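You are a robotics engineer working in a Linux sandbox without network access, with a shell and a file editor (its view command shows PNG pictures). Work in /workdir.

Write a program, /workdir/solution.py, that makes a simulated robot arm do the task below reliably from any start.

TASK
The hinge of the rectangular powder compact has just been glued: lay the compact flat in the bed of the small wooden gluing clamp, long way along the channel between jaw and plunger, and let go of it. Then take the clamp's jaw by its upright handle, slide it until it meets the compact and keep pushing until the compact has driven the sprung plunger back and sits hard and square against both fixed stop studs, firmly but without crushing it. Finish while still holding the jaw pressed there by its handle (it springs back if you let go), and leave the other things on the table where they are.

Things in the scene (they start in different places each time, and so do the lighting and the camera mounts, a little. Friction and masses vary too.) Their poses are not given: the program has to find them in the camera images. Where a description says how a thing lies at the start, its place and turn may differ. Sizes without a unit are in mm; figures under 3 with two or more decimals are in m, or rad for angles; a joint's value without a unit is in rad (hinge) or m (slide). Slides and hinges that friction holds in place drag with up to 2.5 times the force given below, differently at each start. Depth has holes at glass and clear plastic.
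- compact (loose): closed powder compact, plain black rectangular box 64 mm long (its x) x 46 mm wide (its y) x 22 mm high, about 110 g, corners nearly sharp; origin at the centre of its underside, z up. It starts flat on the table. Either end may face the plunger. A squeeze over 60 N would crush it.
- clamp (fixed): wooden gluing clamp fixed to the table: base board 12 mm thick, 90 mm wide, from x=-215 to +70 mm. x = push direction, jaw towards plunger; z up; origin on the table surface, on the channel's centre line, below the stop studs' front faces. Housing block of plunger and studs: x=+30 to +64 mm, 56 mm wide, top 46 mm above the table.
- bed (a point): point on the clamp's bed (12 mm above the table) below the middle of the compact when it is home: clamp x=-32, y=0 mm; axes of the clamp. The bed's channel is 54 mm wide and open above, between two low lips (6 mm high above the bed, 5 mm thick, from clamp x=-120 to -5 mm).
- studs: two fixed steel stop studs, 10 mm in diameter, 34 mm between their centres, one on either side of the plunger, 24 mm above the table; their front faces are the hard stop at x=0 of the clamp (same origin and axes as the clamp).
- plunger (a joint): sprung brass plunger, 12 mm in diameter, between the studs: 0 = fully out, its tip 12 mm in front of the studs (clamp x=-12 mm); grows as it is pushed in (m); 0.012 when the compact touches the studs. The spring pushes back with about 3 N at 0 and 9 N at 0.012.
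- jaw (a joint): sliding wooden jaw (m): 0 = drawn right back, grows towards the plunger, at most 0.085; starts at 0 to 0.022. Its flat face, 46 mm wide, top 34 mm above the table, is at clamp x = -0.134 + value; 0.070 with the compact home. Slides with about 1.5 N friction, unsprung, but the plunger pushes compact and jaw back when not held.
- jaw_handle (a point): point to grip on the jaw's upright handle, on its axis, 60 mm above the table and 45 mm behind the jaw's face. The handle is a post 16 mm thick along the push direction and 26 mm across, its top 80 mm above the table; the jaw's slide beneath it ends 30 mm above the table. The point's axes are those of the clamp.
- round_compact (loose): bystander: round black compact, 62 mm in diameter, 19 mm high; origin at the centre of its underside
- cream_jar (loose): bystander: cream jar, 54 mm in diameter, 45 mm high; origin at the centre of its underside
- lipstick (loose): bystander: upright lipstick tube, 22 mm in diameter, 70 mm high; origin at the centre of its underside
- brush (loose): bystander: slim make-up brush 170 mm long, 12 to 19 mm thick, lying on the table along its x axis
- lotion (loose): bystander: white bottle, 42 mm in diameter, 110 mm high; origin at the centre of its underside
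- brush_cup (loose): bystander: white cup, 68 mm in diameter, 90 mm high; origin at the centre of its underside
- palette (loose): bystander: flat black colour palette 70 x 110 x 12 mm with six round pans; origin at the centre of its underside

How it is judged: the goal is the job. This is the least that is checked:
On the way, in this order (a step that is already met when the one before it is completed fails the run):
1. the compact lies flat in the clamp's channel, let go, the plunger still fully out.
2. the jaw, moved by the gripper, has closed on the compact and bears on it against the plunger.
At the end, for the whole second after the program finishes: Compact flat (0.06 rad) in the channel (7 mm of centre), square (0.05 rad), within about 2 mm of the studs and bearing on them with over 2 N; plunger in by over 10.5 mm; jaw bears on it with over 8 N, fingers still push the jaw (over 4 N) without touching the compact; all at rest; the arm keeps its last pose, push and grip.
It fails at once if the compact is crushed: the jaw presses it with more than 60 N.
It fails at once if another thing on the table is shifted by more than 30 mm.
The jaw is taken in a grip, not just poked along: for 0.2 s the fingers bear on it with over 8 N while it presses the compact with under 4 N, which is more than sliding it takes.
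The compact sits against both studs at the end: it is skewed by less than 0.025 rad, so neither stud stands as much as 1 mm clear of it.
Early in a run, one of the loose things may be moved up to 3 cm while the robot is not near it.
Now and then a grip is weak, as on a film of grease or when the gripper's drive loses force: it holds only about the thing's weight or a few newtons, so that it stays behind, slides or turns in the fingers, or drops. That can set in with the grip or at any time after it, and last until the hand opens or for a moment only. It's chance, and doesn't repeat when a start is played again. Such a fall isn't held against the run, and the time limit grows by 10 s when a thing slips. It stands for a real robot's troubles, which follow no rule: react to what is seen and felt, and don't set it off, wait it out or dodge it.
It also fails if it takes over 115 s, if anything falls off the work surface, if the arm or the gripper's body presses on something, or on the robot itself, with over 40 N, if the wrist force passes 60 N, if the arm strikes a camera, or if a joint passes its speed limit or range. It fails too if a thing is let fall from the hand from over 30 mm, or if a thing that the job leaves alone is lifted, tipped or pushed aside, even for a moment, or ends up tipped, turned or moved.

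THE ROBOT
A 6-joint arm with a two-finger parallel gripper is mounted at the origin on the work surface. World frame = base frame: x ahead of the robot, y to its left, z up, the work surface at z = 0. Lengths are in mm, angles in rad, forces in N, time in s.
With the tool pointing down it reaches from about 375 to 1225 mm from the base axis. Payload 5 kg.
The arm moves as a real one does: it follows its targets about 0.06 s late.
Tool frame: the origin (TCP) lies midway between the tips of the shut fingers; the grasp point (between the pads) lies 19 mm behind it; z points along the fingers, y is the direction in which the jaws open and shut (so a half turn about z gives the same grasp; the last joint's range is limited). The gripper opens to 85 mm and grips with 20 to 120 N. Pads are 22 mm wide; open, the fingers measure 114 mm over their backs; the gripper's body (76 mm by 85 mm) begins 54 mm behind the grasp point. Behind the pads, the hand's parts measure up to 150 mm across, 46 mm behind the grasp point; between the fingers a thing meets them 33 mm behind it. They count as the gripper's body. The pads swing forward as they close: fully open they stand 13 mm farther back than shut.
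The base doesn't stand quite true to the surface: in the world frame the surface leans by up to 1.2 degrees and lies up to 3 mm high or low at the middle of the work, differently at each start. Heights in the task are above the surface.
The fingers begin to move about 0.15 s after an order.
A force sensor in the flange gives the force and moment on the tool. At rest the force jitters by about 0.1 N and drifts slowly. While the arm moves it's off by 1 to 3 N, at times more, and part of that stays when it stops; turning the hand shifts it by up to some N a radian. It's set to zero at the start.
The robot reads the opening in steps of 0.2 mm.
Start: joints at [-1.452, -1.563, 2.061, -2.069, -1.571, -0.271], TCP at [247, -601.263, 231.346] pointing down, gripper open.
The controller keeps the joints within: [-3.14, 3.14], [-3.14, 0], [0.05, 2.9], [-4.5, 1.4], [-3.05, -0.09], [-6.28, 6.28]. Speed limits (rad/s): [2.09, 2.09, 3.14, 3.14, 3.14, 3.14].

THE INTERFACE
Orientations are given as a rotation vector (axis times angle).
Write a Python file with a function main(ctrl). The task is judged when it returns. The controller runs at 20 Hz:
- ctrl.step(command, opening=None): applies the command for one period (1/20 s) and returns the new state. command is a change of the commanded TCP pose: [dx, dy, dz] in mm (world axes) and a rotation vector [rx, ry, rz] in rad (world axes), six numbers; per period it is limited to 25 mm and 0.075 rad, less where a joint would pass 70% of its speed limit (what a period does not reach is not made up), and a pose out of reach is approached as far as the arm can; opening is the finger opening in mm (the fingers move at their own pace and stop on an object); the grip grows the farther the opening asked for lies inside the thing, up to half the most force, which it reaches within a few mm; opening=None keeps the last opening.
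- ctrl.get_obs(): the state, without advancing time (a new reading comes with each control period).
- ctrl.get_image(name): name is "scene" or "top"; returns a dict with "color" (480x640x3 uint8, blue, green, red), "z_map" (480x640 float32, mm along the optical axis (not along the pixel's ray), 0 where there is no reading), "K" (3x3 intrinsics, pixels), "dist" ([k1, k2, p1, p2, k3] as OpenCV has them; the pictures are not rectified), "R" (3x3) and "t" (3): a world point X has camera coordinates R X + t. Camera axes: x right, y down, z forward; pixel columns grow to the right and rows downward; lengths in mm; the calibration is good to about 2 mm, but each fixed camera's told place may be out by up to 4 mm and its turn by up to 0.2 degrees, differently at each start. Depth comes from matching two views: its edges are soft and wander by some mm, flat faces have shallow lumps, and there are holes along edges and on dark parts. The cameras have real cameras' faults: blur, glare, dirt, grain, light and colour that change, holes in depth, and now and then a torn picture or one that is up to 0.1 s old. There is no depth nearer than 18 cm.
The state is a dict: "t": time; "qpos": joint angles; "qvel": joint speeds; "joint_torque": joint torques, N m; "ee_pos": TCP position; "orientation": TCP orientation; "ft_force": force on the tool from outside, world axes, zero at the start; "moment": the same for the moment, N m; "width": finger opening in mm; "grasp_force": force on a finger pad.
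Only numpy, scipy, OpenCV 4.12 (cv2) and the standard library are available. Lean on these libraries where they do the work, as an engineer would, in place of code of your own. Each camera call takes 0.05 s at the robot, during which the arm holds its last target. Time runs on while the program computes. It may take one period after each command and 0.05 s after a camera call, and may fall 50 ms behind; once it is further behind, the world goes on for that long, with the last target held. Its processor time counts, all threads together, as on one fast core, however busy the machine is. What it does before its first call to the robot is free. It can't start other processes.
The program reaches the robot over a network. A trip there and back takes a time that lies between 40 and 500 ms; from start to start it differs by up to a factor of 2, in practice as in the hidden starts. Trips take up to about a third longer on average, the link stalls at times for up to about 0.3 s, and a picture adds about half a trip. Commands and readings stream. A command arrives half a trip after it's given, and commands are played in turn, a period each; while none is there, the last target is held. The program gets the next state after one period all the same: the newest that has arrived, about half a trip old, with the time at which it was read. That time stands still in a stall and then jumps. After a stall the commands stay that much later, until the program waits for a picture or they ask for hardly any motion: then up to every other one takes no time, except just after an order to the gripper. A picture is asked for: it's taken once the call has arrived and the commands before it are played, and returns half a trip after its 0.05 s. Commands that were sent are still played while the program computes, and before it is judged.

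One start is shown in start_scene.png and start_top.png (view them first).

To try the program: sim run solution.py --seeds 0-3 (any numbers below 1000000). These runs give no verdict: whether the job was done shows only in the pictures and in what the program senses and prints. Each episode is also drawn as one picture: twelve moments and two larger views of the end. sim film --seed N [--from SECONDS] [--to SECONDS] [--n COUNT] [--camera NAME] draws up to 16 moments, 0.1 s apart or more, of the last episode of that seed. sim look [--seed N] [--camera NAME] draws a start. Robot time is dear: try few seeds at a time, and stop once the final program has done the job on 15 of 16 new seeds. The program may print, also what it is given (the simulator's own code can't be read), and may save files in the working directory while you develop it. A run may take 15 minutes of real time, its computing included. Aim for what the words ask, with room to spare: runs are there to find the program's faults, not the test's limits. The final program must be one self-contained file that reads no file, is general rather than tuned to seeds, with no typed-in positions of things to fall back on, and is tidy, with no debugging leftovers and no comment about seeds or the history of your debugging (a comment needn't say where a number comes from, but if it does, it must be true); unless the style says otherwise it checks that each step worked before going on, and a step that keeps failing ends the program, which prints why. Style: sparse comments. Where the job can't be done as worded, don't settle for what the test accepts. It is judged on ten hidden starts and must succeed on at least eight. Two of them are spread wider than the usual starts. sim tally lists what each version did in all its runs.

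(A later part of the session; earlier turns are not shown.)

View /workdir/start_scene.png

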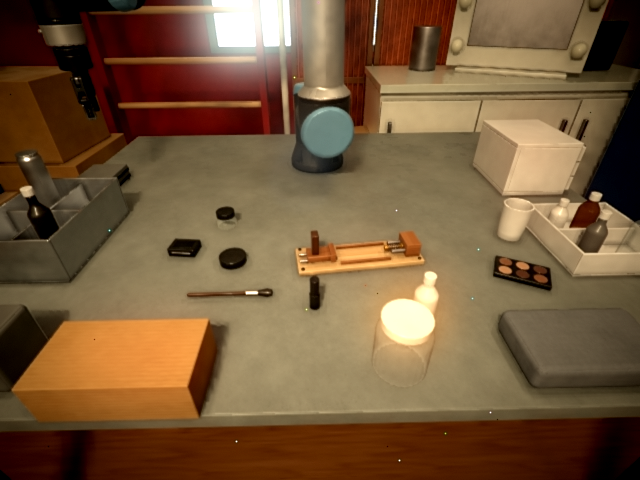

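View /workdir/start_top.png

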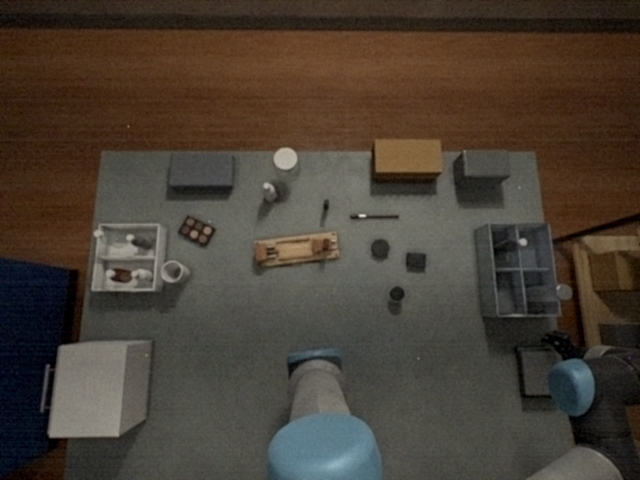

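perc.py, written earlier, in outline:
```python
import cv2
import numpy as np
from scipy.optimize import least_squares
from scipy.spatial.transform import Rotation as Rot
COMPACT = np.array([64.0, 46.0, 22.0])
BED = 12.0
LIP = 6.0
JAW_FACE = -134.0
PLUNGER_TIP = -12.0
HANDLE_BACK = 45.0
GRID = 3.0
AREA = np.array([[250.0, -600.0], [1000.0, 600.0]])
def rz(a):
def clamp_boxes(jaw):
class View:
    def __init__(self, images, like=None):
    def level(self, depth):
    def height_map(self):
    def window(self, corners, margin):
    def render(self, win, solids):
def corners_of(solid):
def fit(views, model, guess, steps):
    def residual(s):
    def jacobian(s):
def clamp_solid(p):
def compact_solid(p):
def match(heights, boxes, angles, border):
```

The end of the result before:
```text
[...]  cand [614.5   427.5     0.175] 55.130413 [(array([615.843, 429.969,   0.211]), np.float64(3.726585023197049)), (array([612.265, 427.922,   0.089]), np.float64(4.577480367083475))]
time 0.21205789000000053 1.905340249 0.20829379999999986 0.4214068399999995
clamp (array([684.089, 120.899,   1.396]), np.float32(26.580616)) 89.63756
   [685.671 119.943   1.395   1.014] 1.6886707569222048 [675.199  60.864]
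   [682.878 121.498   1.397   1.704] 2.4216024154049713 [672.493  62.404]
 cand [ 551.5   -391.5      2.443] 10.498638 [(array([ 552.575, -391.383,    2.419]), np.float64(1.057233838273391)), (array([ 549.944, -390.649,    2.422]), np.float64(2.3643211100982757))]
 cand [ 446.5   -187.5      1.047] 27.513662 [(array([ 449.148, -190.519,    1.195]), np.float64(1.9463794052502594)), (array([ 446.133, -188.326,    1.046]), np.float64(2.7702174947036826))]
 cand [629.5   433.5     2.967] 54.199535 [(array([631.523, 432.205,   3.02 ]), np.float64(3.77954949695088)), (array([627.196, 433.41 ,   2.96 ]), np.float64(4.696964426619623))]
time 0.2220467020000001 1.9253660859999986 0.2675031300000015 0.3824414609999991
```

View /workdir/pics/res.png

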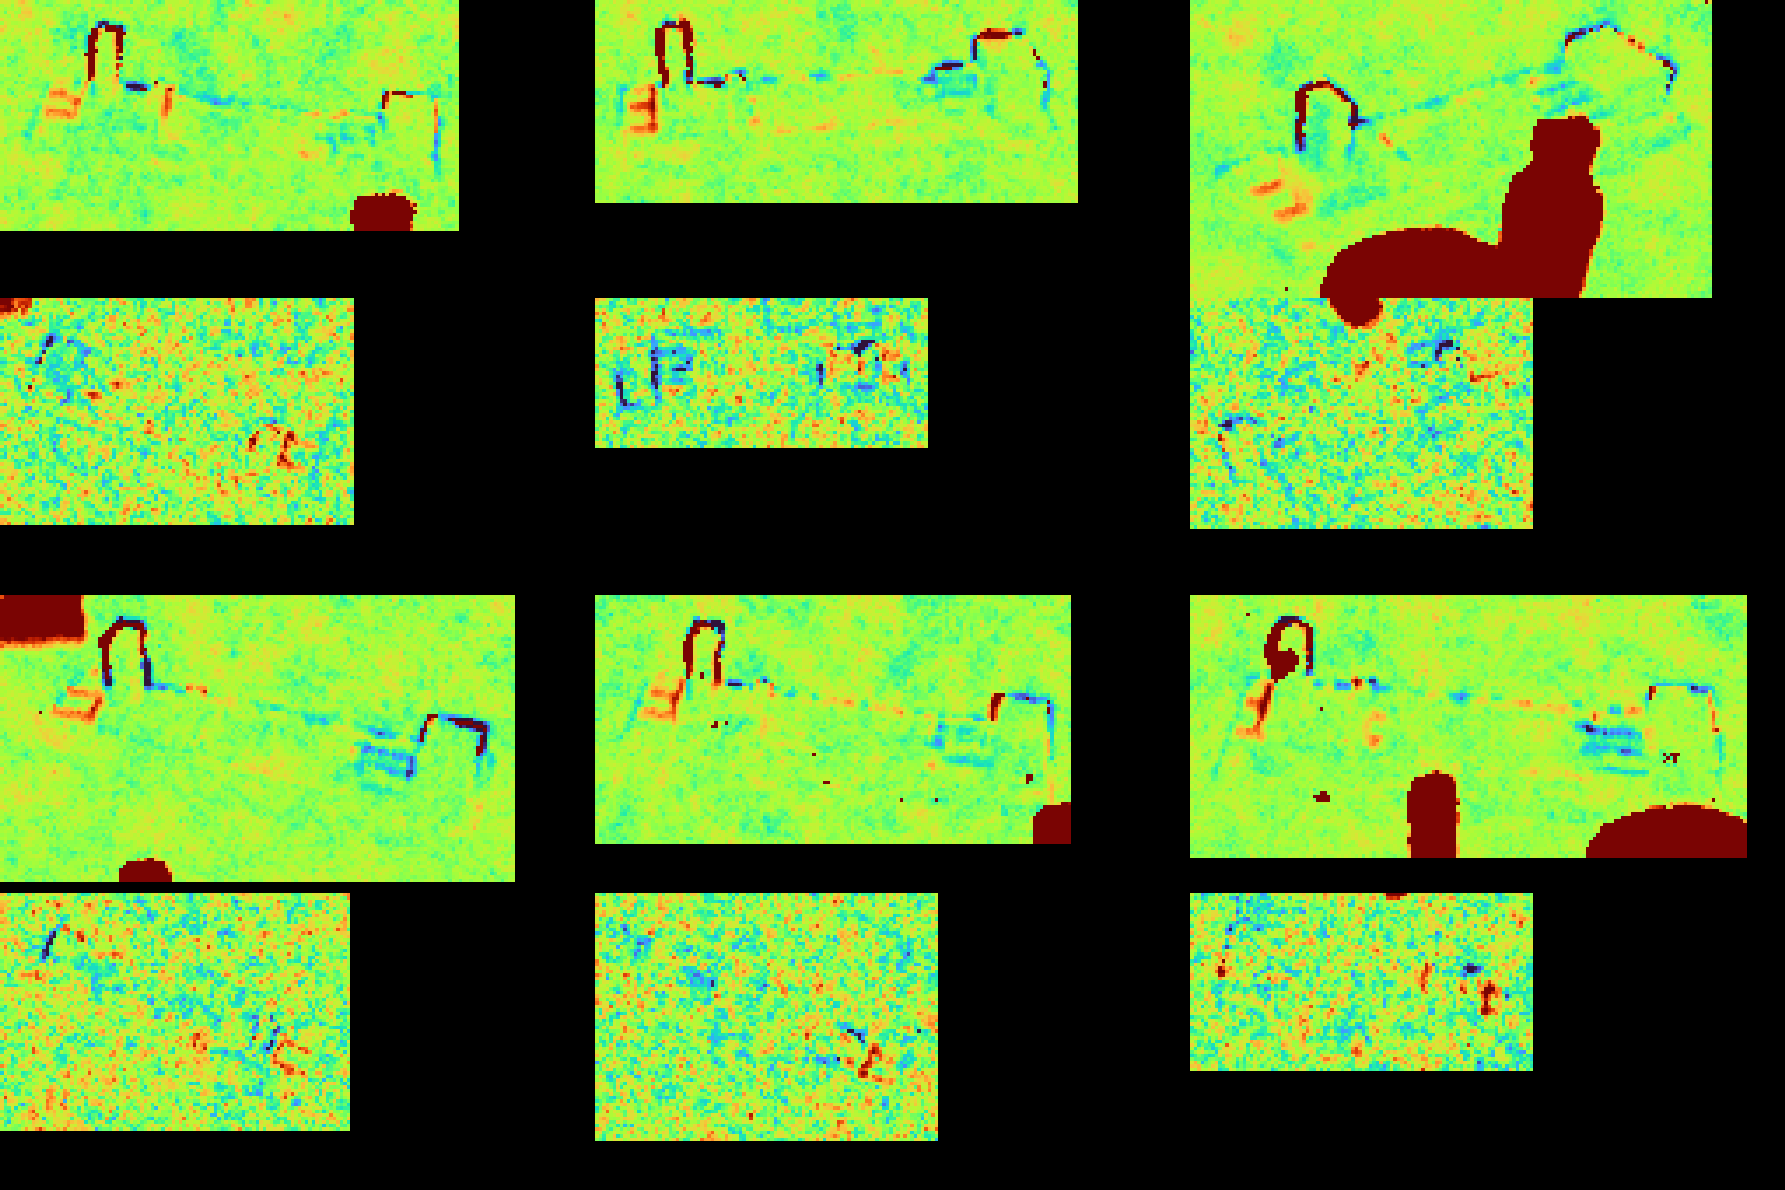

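```bash
cd /workdir; cat > arm0.py <<'E'

def down(yaw):
    return Rot.from_matrix(rz(yaw) @ np.diag([1., -1, -1]))
class Arm:
    def __init__(s, ctrl):
        s.c = ctrl; s.o = ctrl.get_obs(); s.p = s.o['ee_pos'].copy(); s.r = Rot.from_rotvec(s.o['orientation']); s.log=[]
    def step(s, p=None, r=None, op=None):
        p = s.p if p is None else p; r = s.r if r is None else r
        s.o = s.c.step(np.r_[p - s.p, (r * s.r.inv()).as_rotvec()], op); s.p = p.copy(); s.r = r
        s.log.append(np.r_[s.o['t'], s.p, s.o['ee_pos'], s.o['ft_force'], s.o['moment'], s.o['width'], s.o['grasp_force']])
    def wait(s, n, op=None):
        for _ in range(n): s.step(op=op)
    def move(s, p, r=None, v=300, op=None):
        r = s.r if r is None else r; p0, r0 = s.p, s.r; rv = (r * r0.inv()).as_rotvec()
        n = int(max(np.linalg.norm(p - p0) / v * 1.5, np.linalg.norm(rv) / 1.0 * 1.5, .3) * 20)
        for k in range(1, n + 1):
            u = k / n; u = u * u * (3 - 2 * u); s.step(p0 + (p - p0) * u, Rot.from_rotvec(rv * u) * r0, op)
    def probe(s, d, v, thr, far):
        s.wait(16); f0 = s.o['ft_force'].copy(); p0 = s.p.copy(); i=len(s.log)
        while (s.p - p0) @ d < far and -(s.o['ft_force'] - f0) @ d < thr: s.step(s.p + d * v / 20)
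        hit = s.o['ee_pos'].copy(); s.wait(20)
        print('probe', d.round(2), 'hit', hit.round(2))
        for l in s.log[max(i,len(s.log)-34)::2]: print('  %.2f cmd %.2f ee %.2f f %.1f' % (l[0], (l[1:4]-p0) @ d, (l[4:7]-p0) @ d, -(l[7:10]-f0) @ d), (l[7:10]-f0).round(1), l[13:].round(1))
        return hit
def main(ctrl):
    a = Arm(ctrl)
    S, T = (View([ctrl.get_image(n) for _ in range(2)]) for n in ('scene', 'top'))
    g = best_matches(T.height_map(), clamp_boxes(11), np.radians(np.arange(0, 360, 10)), 9, 1)[0][0]
    ps = [fit([v], lambda p: [clamp_solid(p)], np.append(g, 11), [1.5, 1.5, .01, 2])[0] for v in (S, T)]
    p = np.mean(ps, 0); pl = (S.plane + T.plane) / 2; print(ps, S.plane, T.plane)
    tilt = Rot.from_rotvec([pl[1], -pl[0], 0]); mid = np.append(AREA.mean(0), 0)
    R = tilt.as_matrix() @ rz(p[2]); O = tilt.apply([p[0], p[1], 0] - mid) + mid + [0, 0, pl[2]]
    W = lambda *x: O + R @ np.array(x, float)
    yaw0 = np.arctan2(*a.r.as_matrix()[1::-1, 0]); near = lambda y: y + np.pi * np.round((yaw0 - y) / np.pi)
    a.move(W(-60, 0, 200), tilt * down(near(p[2])), op=0); a.move(W(-60, 0, 19))
    h = a.probe(-R[:, 2], 2, 2.5, 14); print('bed', (h - O) @ R)
    a.move(h + R[:, 2] * 2.5); c = a.p.copy()
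    for sg in (1, -1):
        a.move(c + R[:, 1] * sg * 7)
        h = a.probe(R[:, 1] * sg, 3, 2.5, 22); print('lip', (h - O) @ R); a.move(c)
    a.move(W(-60, 0, 110)); a.move(W(-179 + p[3], 0, 110), tilt * down(near(p[2] + np.pi / 2)), op=45); a.move(W(-179 + p[3], 0, 43))
    a.wait(16); print(a.o); a.wait(30, op=5); print(a.o)
    h = a.probe(R[:, 1], 1, 5, 3); a.move(a.p - R[:,1]*((a.p-O)@R[:,1]))
    a.move(W(-179 + 72, 0, 43), v=40)
    h = a.probe(R[:, 0], 2, 8, 25); print('end', (h - O) @ R)
    np.save('/workdir/data/log0.npy', a.log)
E
cat perc.py arm0.py > exp.py; sim run exp.py --seeds 3; ls pics
```

```text
seed 3: ran (49.64 s, 0.34 s of it while the program computed)
  peaks (forces smoothed over 0.04 s; joint_speed as a share of its limit): {'wrist_N': 46.33, 'joint_speed': 0.36}
  printed:
    [array([556.34923415, 113.49736151,   1.63481397,   2.47318328]), array([557.15987562, 110.92174359,   1.63698273,   4.00328312])] [ 0.02043281  0.00448959 -2.79018974] [ 0.02021266  0.0033585  -2.63612925]
    probe [ 0.02  0.   -1.  ] hit [560.38  52.29   9.92]
      10.39 cmd 4.90 ee 3.93 f -0.1 [-0.3  0.1 -0.1] [0. 0.]
      10.48 cmd 5.10 ee 4.22 f -0.2 [-0.7 -0.  -0.2] [0. 0.]
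      10.58 cmd 5.30 ee 4.38 f -0.1 [-0.2  0.1 -0.1] [0. 0.]
      10.62 cmd 5.50 ee 4.41 f -0.2 [-0.7 -0.1 -0.2] [0. 0.]
      10.69 cmd 5.70 ee 4.45 f -0.0 [-0.4  0.  -0. ] [0. 0.]
      10.90 cmd 5.90 ee 4.99 f -0.1 [-0.4 -0.1 -0.1] [0. 0.]
      10.95 cmd 6.10 ee 5.15 f -0.2 [-0.4  0.3 -0.2] [0. 0.]
      11.05 cmd 6.20 ee 5.28 f 8.8 [-4.4  0.7  8.7] [0.  4.4]
      11.17 cmd 6.20 ee 5.33 f 15.9 [-8.1  1.1 15.8] [0. 8.]
      11.27 cmd 6.20 ee 5.39 f 24.5 [-12.7   1.4  24.2] [ 0.  12.3]
      11.37 cmd 6.20 ee 5.46 f 33.1 [-16.8   2.1  32.8] [ 0.  16.5]
      11.46 cmd 6.20 ee 5.49 f 39.7 [-20.4   2.2  39.3] [ 0. 20.]
      11.56 cmd 6.20 ee 5.50 f 41.1 [-21.4   2.3  40.7] [ 0.  20.8]
      11.69 cmd 6.20 ee 5.49 f 40.5 [-21.2   2.4  40.1] [ 0.  20.4]
      11.79 cmd 6.20 ee 5.49 f 40.7 [-21.    2.3  40.3] [ 0.  20.4]
      11.89 cmd 6.20 ee 5.50 f 40.5 [-21.1   2.4  40. ] [ 0.  20.4]
      11.98 cmd 6.20 ee 5.50 f 40.5 [-20.9   2.5  40.1] [ 0.  20.4]
    bed [-5.99985376e+01  8.88116584e-03  1.37417172e+01]
    probe [-1.   -0.07 -0.02] hit [539.8   50.95  12.01]
      17.82 cmd 13.20 ee 11.78 f 0.4 [ 0.4  0.5 -0.3] [0. 0.]
      17.93 cmd 13.50 ee 12.11 f 0.7 [0.6 0.2 0. ] [0. 0.]
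      18.02 cmd 13.80 ee 12.37 f 0.3 [ 0.4 -0.2  0.2] [0. 0.]
      18.11 cmd 14.10 ee 12.63 f 0.2 [ 0.2 -0.3 -0. ] [0. 0.]
      18.18 cmd 14.40 ee 12.86 f 0.7 [ 0.8 -0.4  0.1] [0. 0.]
      18.28 cmd 14.70 ee 13.15 f 0.8 [ 0.8 -0.2  0.2] [0. 0.]
      18.38 cmd 15.00 ee 13.44 f 0.9 [ 0.9 -0.5  0.4] [0. 0.]
      18.48 cmd 15.15 ee 13.62 f 4.3 [ 4.4  0.1 -3.5] [-0.   1.7]
      18.62 cmd 15.15 ee 13.73 f 7.1 [ 7.2  0.7 -6. ] [-0.   3.1]
      18.74 cmd 15.15 ee 13.87 f 11.1 [ 11.3   1.3 -10.7] [-0.   5.2]
      18.82 cmd 15.15 ee 13.97 f 14.2 [ 14.4   1.8 -13.9] [-0.   6.7]
      18.92 cmd 15.15 ee 14.12 f 19.0 [ 19.3   2.4 -18.8] [-0.   9.2]
      19.02 cmd 15.15 ee 14.11 f 18.7 [ 19.    2.5 -17.4] [-0.   8.9]
      19.12 cmd 15.15 ee 14.12 f 18.3 [ 18.6   2.7 -17.3] [-0.   8.9]
      19.17 cmd 15.15 ee 14.12 f 18.5 [ 18.7   2.6 -17.3] [-0.   8.9]
      19.27 cmd 15.15 ee 14.13 f 18.2 [ 18.4   2.7 -17.3] [-0.   8.9]
      19.32 cmd 15.15 ee 14.13 f 18.4 [ 18.6   2.5 -17.2] [-0.   8.9]
    lip [-59.9831776   20.58725739  16.24908069]
    probe [1.   0.07 0.02] hit [580.74  53.62  12.79]
      25.32 cmd 13.35 ee 11.91 f 0.1 [-0.1  0.2  0.2] [0. 0.]
      25.42 cmd 13.65 ee 12.17 f 0.1 [-0.1  0.2  0.1] [0. 0.]
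      25.54 cmd 13.95 ee 12.51 f -0.1 [0.  0.1 0. ] [0. 0.]
      25.64 cmd 14.25 ee 12.82 f -0.1 [ 0.1  0.1 -0. ] [0. 0.]
      25.74 cmd 14.55 ee 13.13 f 0.1 [-0.2  0.3  0.1] [0. 0.]
      25.74 cmd 14.85 ee 13.13 f 0.1 [-0.2  0.3  0.1] [0. 0.]
      25.82 cmd 15.15 ee 13.34 f 0.3 [-0.3 -0.   0. ] [-0.   0.3]
      26.02 cmd 15.30 ee 13.67 f 9.0 [-9.1 -1.2  8.4] [-0.   4.6]
      26.10 cmd 15.30 ee 13.76 f 11.5 [-11.7  -1.5  10.8] [-0.   5.9]
      26.20 cmd 15.30 ee 13.84 f 13.7 [-13.9  -1.9  13.3] [-0.   6.9]
      26.35 cmd 15.30 ee 14.03 f 19.6 [-19.8  -2.7  18.3] [-0.   9.9]
      26.43 cmd 15.30 ee 14.08 f 22.1 [-22.4  -3.3  21.4] [-0.  11.2]
      26.52 cmd 15.30 ee 14.09 f 21.8 [-22.   -3.1  20.9] [-0. 11.]
      26.65 cmd 15.30 ee 14.11 f 21.8 [-22.   -3.3  20.7] [-0.  10.9]
      26.73 cmd 15.30 ee 14.11 f 21.5 [-21.8  -3.3  20.8] [-0.  10.9]
      26.82 cmd 15.30 ee 14.10 f 21.6 [-21.9  -3.2  20.8] [-0.  10.9]
      26.93 cmd 15.30 ee 14.09 f 21.5 [-21.8  -3.2  20.8] [-0.  10.9]
    lip [-59.98770497 -20.44673796  16.19321812]
    {'t': 31.1833, 'qpos': array([-0.42733775, -1.43679864,  2.37889782, -2.52965192, -1.5588054 ,
           -0.49232074]), 'qvel': array([ 0.0005993 , -0.00254935, -0.00133459,  0.0009761 , -0.00013683,
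           -0.0002668 ]), 'joint_torque': array([-5.99194176e-02, -4.28264597e+01, -2.85107689e+01, -4.09697714e+00,
           -4.28034048e-03,  1.37222077e-03]), 'ee_pos': array([567.30243592, -63.33725751,  38.80553043]), 'orientation': array([-3.1364602 , -0.10210188, -0.03191128]), 'ft_force': array([-1.79603376,  0.21683401, -0.30425608]), 'moment': array([0.00599603, 0.06146755, 0.00707806]), 'grasp_force': 0.0, 'width': 45.00000000000001}
    {'t': 32.6417, 'qpos': array([-0.42730328, -1.43706528,  2.37886527, -2.52963083, -1.55891803,
           -0.49235749]), 'qvel': array([ 0.00084575,  0.00047362,  0.0007742 ,  0.00043189, -0.00087974,
            0.00186536]), 'joint_torque': array([ -0.13929255, -40.96527779, -28.36231275,  -4.19872035,
             0.26992078,   0.05040514]), 'ee_pos': array([567.34225872, -63.37072297,  38.96217396]), 'orientation': array([-3.13667758, -0.10222188, -0.03222619]), 'ft_force': array([-4.21012946,  0.60201668,  4.08148518]), 'moment': array([0.01278142, 0.70814213, 0.06037309]), 'grasp_force': 61.359150409698486, 'width': 15.3}
    probe [-1.   -0.07 -0.02] hit [567.25 -63.46  39.  ]
      33.54 cmd 0.10 ee -0.01 f 0.1 [0.1 0.1 0.2] [15.3 61.4]
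      33.69 cmd 0.20 ee -0.01 f 0.1 [0.1 0.2 0.1] [15.3 61.4]
      33.78 cmd 0.30 ee -0.01 f 0.1 [0.1 0.  0.1] [15.3 61.4]
      33.83 cmd 0.40 ee -0.00 f 0.1 [ 0.1 -0.   0.2] [15.3 61.4]
      33.93 cmd 0.50 ee -0.00 f -0.0 [-0.   0.1  0.3] [15.3 61.4]
      34.09 cmd 0.60 ee 0.04 f 2.5 [ 2.6 -0.4 -2.6] [15.3 60.9]
      34.19 cmd 0.70 ee 0.06 f 4.5 [ 4.6 -0.6 -4.5] [15.3 60.6]
      34.29 cmd 0.75 ee 0.09 f 7.3 [ 7.5 -0.5 -7.5] [15.3 60.2]
      34.39 cmd 0.75 ee 0.15 f 9.0 [ 9.2 -0.4 -8.9] [15.3 59.9]
      34.43 cmd 0.75 ee 0.14 f 9.7 [10.  -0.2 -9.7] [15.3 59.8]
      34.53 cmd 0.75 ee 0.17 f 12.0 [ 12.3   0.3 -11.6] [15.3 59.6]
      34.67 cmd 0.75 ee 0.21 f 13.9 [ 14.3   0.2 -13.7] [15.3 59.2]
      34.77 cmd 0.75 ee 0.20 f 13.8 [ 14.1   0.2 -13.8] [15.3 59.2]
      34.87 cmd 0.75 ee 0.21 f 13.9 [ 14.2   0.2 -13.5] [15.3 59.2]
      34.98 cmd 0.75 ee 0.21 f 14.1 [ 14.4   0.3 -13.4] [15.3 59.2]
      35.09 cmd 0.75 ee 0.20 f 13.8 [ 14.1   0.3 -13.4] [15.3 59.2]
      35.19 cmd 0.75 ee 0.21 f 13.9 [ 14.2   0.1 -13.5] [15.3 59.2]
    probe [-0.07  1.    0.  ] hit [561.93  19.74  39.32]
      46.27 cmd 14.80 ee 13.67 f -0.0 [-1.  -0.1  0.4] [15.3 62.2]
      46.39 cmd 15.00 ee 13.91 f -0.1 [-1.   0.1  0.5] [15.3 62.2]
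      46.49 cmd 15.20 ee 14.11 f 0.0 [-0.6 -0.1  0.6] [15.3 62.2]
      46.58 cmd 15.40 ee 14.27 f 0.1 [-0.8 -0.2  0.3] [15.3 62.2]
      46.69 cmd 15.60 ee 14.39 f 3.4 [-0.8 -3.5 -0.2] [15.3 62.1]
      46.79 cmd 15.80 ee 14.45 f 5.8 [-1.  -5.9 -0.5] [15.3 62. ]
      46.85 cmd 16.00 ee 14.48 f 7.7 [-0.9 -7.8 -1. ] [15.3 62. ]
      46.95 cmd 16.10 ee 14.52 f 9.8 [-1.  -9.9 -1.7] [15.3 61.9]
      47.08 cmd 16.10 ee 14.58 f 12.8 [ -1.  -12.9  -1.8] [15.3 61.8]
      47.17 cmd 16.10 ee 14.65 f 16.3 [ -0.9 -16.4  -3.1] [15.3 61.7]
      47.27 cmd 16.10 ee 14.69 f 19.1 [ -1.4 -19.2  -3.4] [15.3 61.7]
      47.38 cmd 16.10 ee 14.74 f 21.9 [ -1.6 -22.   -4.2] [15.3 61.7]
      47.47 cmd 16.10 ee 14.74 f 21.6 [ -1.5 -21.7  -4.2] [15.3 61.7]
      47.55 cmd 16.10 ee 14.74 f 21.5 [ -1.5 -21.6  -4.1] [15.3 61.7]
      47.69 cmd 16.10 ee 14.75 f 21.6 [ -1.5 -21.7  -4. ] [15.3 61.7]
      47.78 cmd 16.10 ee 14.73 f 21.6 [ -1.5 -21.7  -4. ] [15.3 61.7]
      47.86 cmd 16.10 ee 14.74 f 21.5 [ -1.6 -21.6  -4.1] [15.3 61.7]
    end [-9.25039903e+01 -2.50427645e-02  4.32295838e+01]
seed 3 drawn, picture: /workdir/pics/film_7_3.png
1 run
all_scene.png
all_top.png
film_7_3.png
res.png
z0.png
z1.png
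z2.png
z3.png
z4.png
z5.png
```

View /workdir/pics/film_7_3.png

```bash
cd /workdir; python3 - <<'E'
s=open('arm0.py').read()
i=s.index("    a.move(W(-60, 0, 200)")
s=s[:i].replace("S, T = (View([ctrl.get_image(n) for _ in range(2)]) for n in ('scene', 'top'))","import pickle,time; D={n:[ctrl.get_image(n) for _ in range(2)] for n in ('scene','top')}; S,T=View(D['scene']),View(D['top'])")+'''
    g = best_matches(T.height_map(), compact_solid([0,0,0])[2], np.radians(np.arange(0, 180, 10)), 9, 1)[0][0]
    q = np.mean([fit([v], lambda p: [compact_solid(p)], g, [1.5, 1.5, .05])[0] for v in (S, T)],0)
    C = lambda z: tilt.apply([q[0], q[1], z] - mid) + mid + [0, 0, pl[2]]
    def snap(k):
        a.wait(4); D[k]={n:[ctrl.get_image(n) for _ in range(c)] for n,c in (('scene',2),('top',1))}; a.wait(2); D[k]['o']=a.o
    a.move(C(200), tilt*down(near(q[2])), op=66); a.move(C(70)); snap('hover')
    a.move(C(8.5),v=120); a.wait(5)
    for op in (50,46,45.5,45,44.5,44,43.5,43):
        a.wait(20,op=op); print(op,a.o['width'],a.o['grasp_force'],a.o['ft_force'].round(1))
    a.move(C(100),v=150); a.move(W(-58,0,100),tilt*down(near(p[2]))); a.move(W(-58,0,50)); snap('held')
    print(a.o['width'],a.o['grasp_force'],a.o['ft_force'].round(1))
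    a.move(W(-58,0,31))
    h=a.probe(-R[:,2],1,2.5,18); print('bed',(h-O)@R); D['bed']=h; a.move(h+R[:,2]*1.5); c=a.p.copy(); D['lips']=[]
    for sg in (1,-1):
        h = a.probe(R[:, 1] * sg, 1.5, 2.5, 10); print('lip', (h - O) @ R); a.move(c); D['lips'].append(h)
    D['O']=O;D['R']=R
    a.wait(20,op=60); a.move(W(-58,0,110)); a.move(W(-179+p[3],0,110),tilt * down(near(p[2] + np.pi / 2)), op=45); snap('placed')
    pickle.dump(D,open('/workdir/data/h_%d.pkl'%round(p[0]),'wb'))
'''
s=s.replace("len(s.log)-34)::2]","len(s.log)-24)::5]")
open('arm1.py','w').write(s)
E
cat perc.py arm1.py > exp.py; sim run exp.py --seeds 0-2
```

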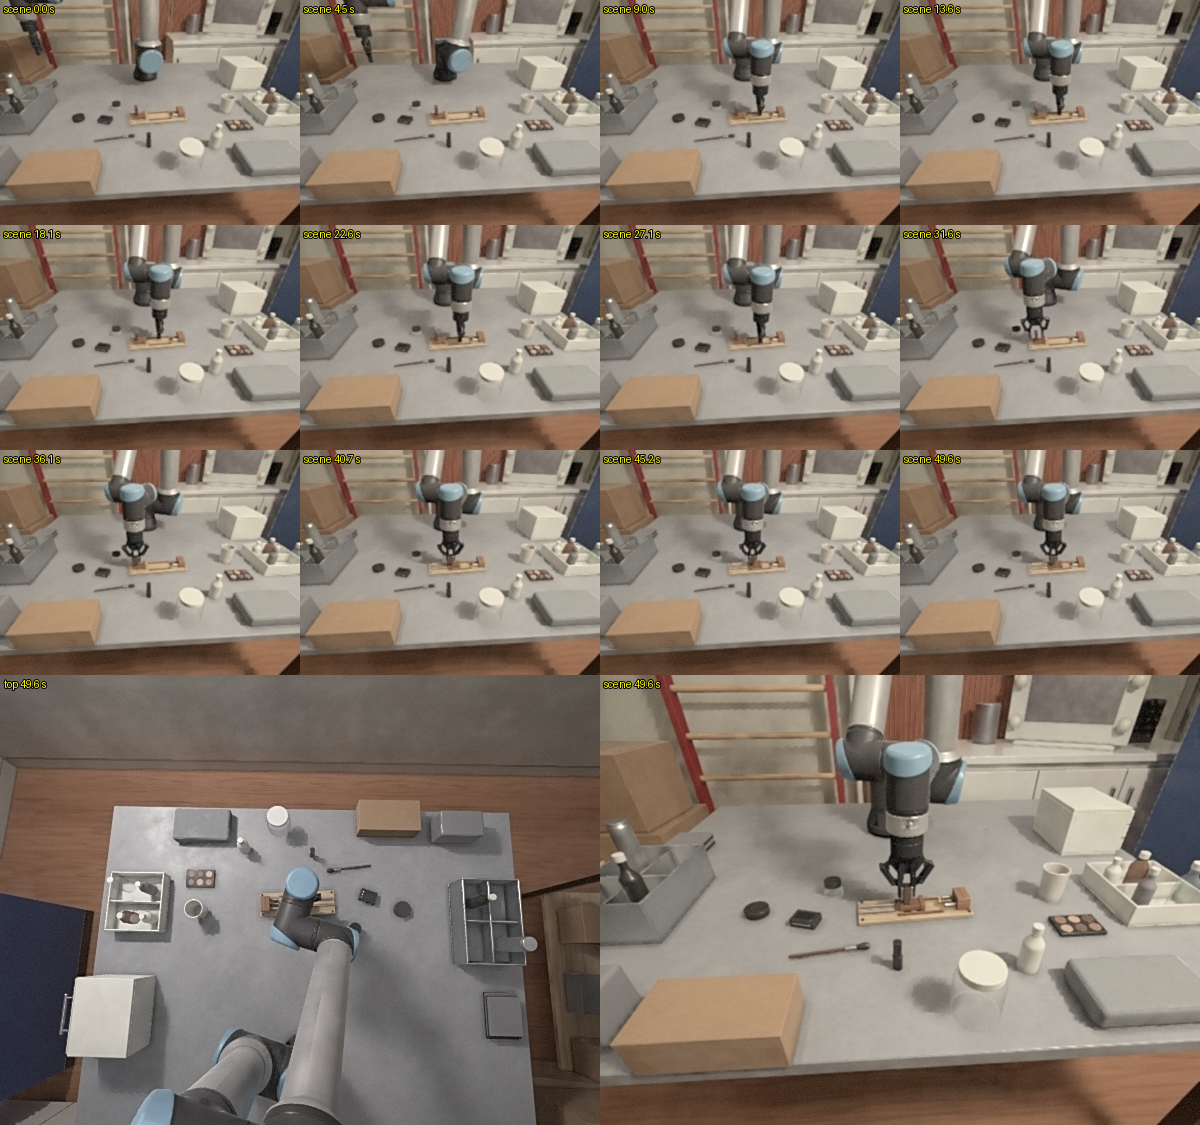

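```text
seed 0: ran (53.82 s, 0.73 s of it while the program computed)
  peaks (forces smoothed over 0.04 s; joint_speed as a share of its limit): {'wrist_N': 15.78, 'joint_speed': 0.36}
  printed:
    [array([629.53553692, 103.77537595,   1.18352365,  16.96399572]), array([636.5463801 , 104.59549315,   1.18149877,  18.28207991])] [-4.32845100e-03  1.36118366e-02  5.52075373e+00] [-8.52958322e-04  1.23235157e-02  3.13222044e+00]
    50 50.04 0.0 [ 2.3 -0.7  0.2]
    46 46.260000000000005 8.40051993727684 [ 1.7 -0.   3.8]
    45.5 45.900000000000006 15.861354768276215 [1.2 0.2 5.9]
    45 45.540000000000006 24.251839220523834 [1.  0.3 7.7]
    44.5 45.18000000000001 33.19599509239197 [0.6 0.5 9.8]
    44 44.82000000000001 42.51666784286499 [ 0.2  0.7 11.8]
    43.5 44.64000000000001 52.11053788661957 [ 0.2  0.7 14. ]
    43 44.46 58.344778418540955 [-0.3  1.2 15.2]
    44.28 60.821388959884644 [ 5.6 -3.1 -1.9]
    probe [-0.    0.01 -1.  ] hit [611.14  50.22  26.38]
      34.62 cmd 10.20 ee 9.62 f 1.9 [-0.6  0.4  1.9] [44.3 61. ]
      34.84 cmd 10.35 ee 9.66 f 5.1 [-1.5  0.4  5.1] [44.3 61.3]
      35.13 cmd 10.35 ee 9.77 f 11.4 [-2.9  0.5 11.4] [44.3 62. ]
      35.41 cmd 10.35 ee 9.79 f 14.3 [-4.1  0.6 14.3] [44.3 62.3]
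      35.63 cmd 10.35 ee 9.80 f 14.1 [-4.   0.3 14.1] [44.3 62.3]
    bed [-5.80066964e+01  4.85975748e-05  2.13683999e+01]
    probe [-0.93  0.38  0.01] hit [607.56  51.63  27.94]
      39.91 cmd 4.50 ee 3.80 f 1.6 [ 1.6 -0.4 -0.1] [44.3 60.8]
      40.13 cmd 4.72 ee 3.89 f 3.4 [ 3.3 -0.9 -1.1] [44.3 60.8]
      40.33 cmd 4.72 ee 3.98 f 5.2 [ 4.9 -1.7 -1.5] [44.3 60.9]
      40.62 cmd 4.72 ee 4.07 f 6.7 [ 6.4 -2.  -1.9] [44.3 60.9]
      40.88 cmd 4.72 ee 4.09 f 6.6 [ 6.3 -1.9 -1.5] [44.3 60.9]
    lip [-58.0344414    3.85457759  22.89758256]
    probe [ 0.93 -0.38 -0.01] hit [613.43  49.23  27.64]
      44.39 cmd 3.37 ee 2.41 f 1.5 [-1.3  0.7  0. ] [44.3 61.1]
      44.66 cmd 3.60 ee 2.54 f 3.3 [-2.8  1.7  0.6] [44.3 61.1]
      44.90 cmd 3.60 ee 2.65 f 5.5 [-4.8  2.7  1.3] [44.3 61. ]
      45.09 cmd 3.60 ee 2.75 f 6.8 [-6.   3.1  1.3] [44.3 61. ]
      45.41 cmd 3.60 ee 2.76 f 6.6 [-5.9  3.1  1.3] [44.3 61. ]
    lip [-58.03529471  -2.49096466  22.6434314 ]
seed 1: stopped at 9.06 s: the force at the wrist passed 60 N (9.06 s, 0.79 s of it while the program computed)
  peaks (forces smoothed over 0.04 s; joint_speed as a share of its limit): {'wrist_N': 60.02, 'joint_speed': 0.32}
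  printed:
    [array([628.5707216 , 279.30141511,   1.92589542,   6.06852158]), array([625.18240973, 285.84860368,   1.92670186,   5.98466498])] [-1.66669369e-02  9.81883903e-04 -4.16752276e+00] [-1.79370757e-02  2.80336999e-03 -3.26960857e+00]
seed 2: ran (51.18 s, 0.73 s of it while the program computed)
  peaks (forces smoothed over 0.04 s; joint_speed as a share of its limit): {'wrist_N': 18.6, 'joint_speed': 0.36}
  printed:
    [array([514.87987843, 266.42828504,   1.23832587,  12.69450934]), array([520.05875142, 264.77156562,   1.24757725,  13.51492334])] [ 3.21156544e-03  1.76139441e-02 -3.72560150e+00] [0.00550107 0.01403504 3.00882105]
    50 50.04 0.0 [-1.9 -1.8  0.3]
    46 46.080000000000005 7.709592953324318 [-2.4 -1.4  2.6]
    45.5 45.900000000000006 15.854552686214447 [-2.5 -1.1  4.1]
    45 45.540000000000006 24.963351488113403 [-2.9 -1.2  5.4]
    44.5 45.18000000000001 34.68375742435455 [-3.3 -1.3  6.8]
    44 44.82000000000001 44.77261662483215 [-3.5 -0.8  8.2]
    43.5 44.64000000000001 55.118229389190674 [-3.6 -0.7  9.8]
    43 44.46 59.25144910812378 [-3.5 -0.5 10.2]
    44.46 60.921231508255005 [-1.2 -1.1 -1.3]
    probe [ 0.    0.02 -1.  ] hit [499.78 210.24  33.02]
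      24.82 cmd 1.55 ee 0.21 f 1.6 [ 0.8 -0.6  1.6] [44.5 62.9]
      25.06 cmd 1.70 ee 0.48 f 0.3 [ 2.5 -1.6  0.2] [44.5 62.8]
      25.33 cmd 1.70 ee 0.79 f 0.3 [ 1.6 -1.1  0.3] [44.5 62.9]
      25.60 cmd 1.70 ee 0.85 f 0.6 [ 1.3 -1.1  0.6] [44.5 62.9]
      25.86 cmd 1.70 ee 0.85 f 0.5 [ 1.4 -0.9  0.5] [44.5 62.9]
    bed [-57.58267226  -1.0517287   30.58805775]
    probe [-0.95  0.32  0.  ] hit [491.12 213.25  34.73]
      33.62 cmd 9.83 ee 8.91 f 0.1 [0.1 0.2 0.4] [44.5 61.3]
      33.92 cmd 10.05 ee 9.36 f 0.2 [ 0.2 -0.1  0.2] [44.5 61.3]
      34.13 cmd 10.05 ee 9.69 f 0.7 [ 0.6 -0.2  0.4] [44.5 61.3]
      34.39 cmd 10.05 ee 9.79 f 0.3 [0.3 0.  0.1] [44.5 61.3]
      34.62 cmd 10.05 ee 9.77 f 0.3 [0.3 0.1 0.2] [44.5 61.3]
    lip [-57.49712998   8.11745953  32.29208445]
    probe [ 0.95 -0.32 -0.  ] hit [508.83 207.19  34.63]
      42.46 cmd 9.83 ee 9.34 f 1.2 [-1.1  0.4  0.4] [44.5 61.3]
      42.71 cmd 10.05 ee 9.62 f 1.1 [-1.1  0.1  0.4] [44.5 61.3]
      42.89 cmd 10.05 ee 9.93 f 0.8 [-0.8  0.2  0.4] [44.5 61.3]
      43.19 cmd 10.05 ee 10.13 f 1.0 [-1.1  0.   0.3] [44.5 61.3]
      43.42 cmd 10.05 ee 10.13 f 1.1 [-1.1  0.2  0.1] [44.5 61.3]
    lip [-57.52934857 -10.59767246  32.21232196]
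seed 0 drawn, picture: /workdir/pics/film_10_0.png
seed 1 drawn, picture: /workdir/pics/film_10_1.png
seed 2 drawn, picture: /workdir/pics/film_10_2.png
3 run
```

```bash
cd /workdir; sim film --seed 1 --from 0 --to 9 --n 12 --camera scene; ls data
```

View /workdir/pics/film_10_1.png

```text
picture: /workdir/pics/part_0_1.png
c_1799216515127564082.pkl
c_1799216518381875518.pkl
c_1799216518945956345.pkl
c_1799216521595528136.pkl
c_1799216546178452411.pkl
c_1799216546577131798.pkl
h_517.pkl
h_633.pkl
log0.npy
```

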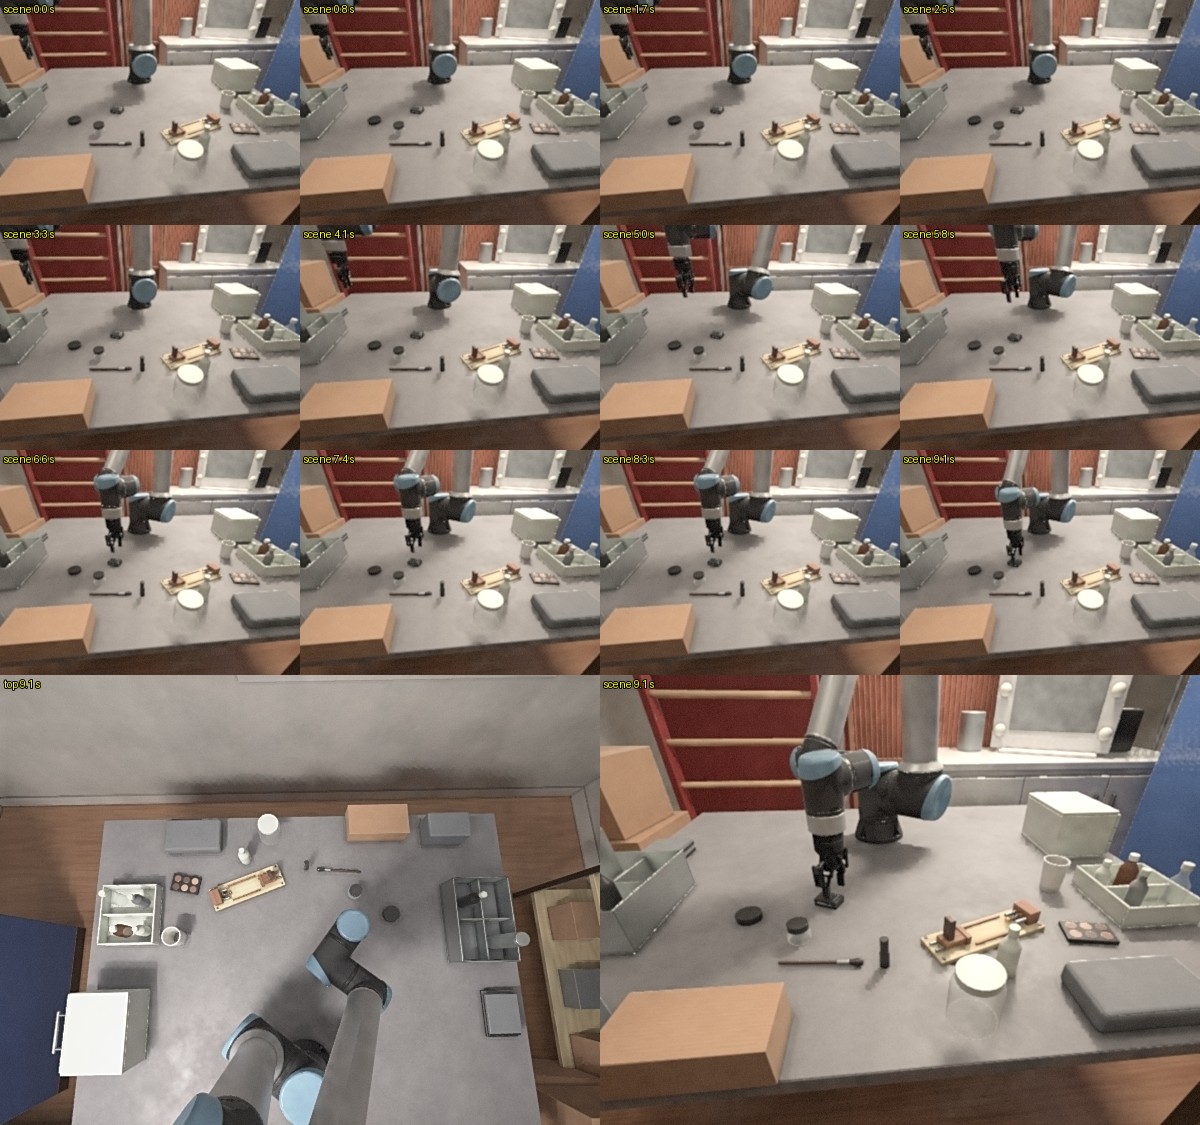

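```bash
cd /workdir; cat > t2.py <<'E'
from perc import *
import pickle,glob,time
np.set_printoptions(precision=3,suppress=True)
out=[]
for f in sorted(glob.glob('data/h_*.pkl')):
    d=pickle.load(open(f,'rb'))
    S,T=View(d['scene']),View(d['top']);H=T.height_map()
    c=best_matches(H,clamp_boxes(11),np.radians(np.arange(0,360,10)),9,1)
    p=fit([S],lambda p:[clamp_solid(p)],np.append(c[0][0],11),[1.5,1.5,.01,2])[0]
    V=View(d['held']['scene'],S)
    o=d['held']['o'];tcp=(o['ee_pos']-d['O'])@d['R']
    def model(q):
        org=np.array([p[0],p[1],0])+rz(p[2])@q[:3]
        return [(org,rz(p[2])@Rot.from_rotvec([0,q[3],0]).as_matrix(),compact_solid([0,0,0])[2]),clamp_solid(p)]
    q,m=fit([V],model,np.array([-58,0,39,0.]),[1.5,1.5,1.5,.04])
    print('held',q,m,'tcp',tcp,'-> pred bed tcp z',tcp[2]-q[2]+12,'centre y',tcp[1]-q[1])
    print(' touch',(d['bed']-d['O'])@d['R'],[(x-d['O'])@d['R'] for x in d['lips']])
    row=[]
    w=V.window(corners_of(model(q)[0]),30);r=V.points[w][...,2]-V.render(w,model(q))
    a=cv2.applyColorMap(np.clip(128+r*10,0,255).astype('u1'),cv2.COLORMAP_TURBO);a[~V.valid[w]]=0
    P=View(d['placed']['scene'],S)
    b=cv2.applyColorMap(np.clip(V.points[w][...,2]*2,0,255).astype('u1'),cv2.COLORMAP_TURBO);b[~V.valid[w]]=0
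    out.append(np.hstack([cv2.resize(x,(480,420),interpolation=0) for x in(d['held']['scene'][0]['color'][w],a,b,d['placed']['scene'][0]['color'][w])]))
    print('placed',fit([P],model,np.array([-58,0,12,0.]),[1.5,1.5,1.5,.04]))
cv2.imwrite('pics/res.png',np.vstack(out))
E
python3 t2.py
python3 - <<'E'
import numpy as np,cv2
L=np.load('/workdir/data/log0.npy');t=L[:,0]
im=np.full((600,1800,3),255,'u1')
for k,c in zip((7,8,9),((0,0,255),(0,160,0),(255,0,0))):
    cv2.polylines(im,[np.c_[t*36,300-L[:,k]*30].astype(int)],0,c)
for y in range(-9,10): cv2.line(im,(0,300+30*y),(1800,300+30*y),(210,210,210))
cv2.imwrite('/workdir/pics/f.png',im)
E
```

View /workdir/pics/res.png

View /workdir/pics/f.png

```text
held [-48.185  -3.684  44.982   0.139] 3.568127844589776 tcp [-58.062   0.105  49.927] -> pred bed tcp z 16.94469751991621 centre y 3.789213877955894
 touch [-57.583  -1.052  30.588] [array([-57.497,   8.117,  32.292]), array([-57.529, -10.598,  32.212])]
placed (array([-38.513,   0.168,  18.836,  -0.345]), np.float64(1.647751534295559))
held [-70.078  -1.453  42.969  -0.045] 3.9573155781336875 tcp [-58.035   0.092  49.9  ] -> pred bed tcp z 18.930236001048158 centre y 1.5451988408958335
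 touch [-58.007   0.     21.368] [array([-58.034,   3.855,  22.898]), array([-58.035,  -2.491,  22.643])]
placed (array([-75.287,  -0.975,  11.402,   0.014]), np.float64(1.3562369410020498))
```

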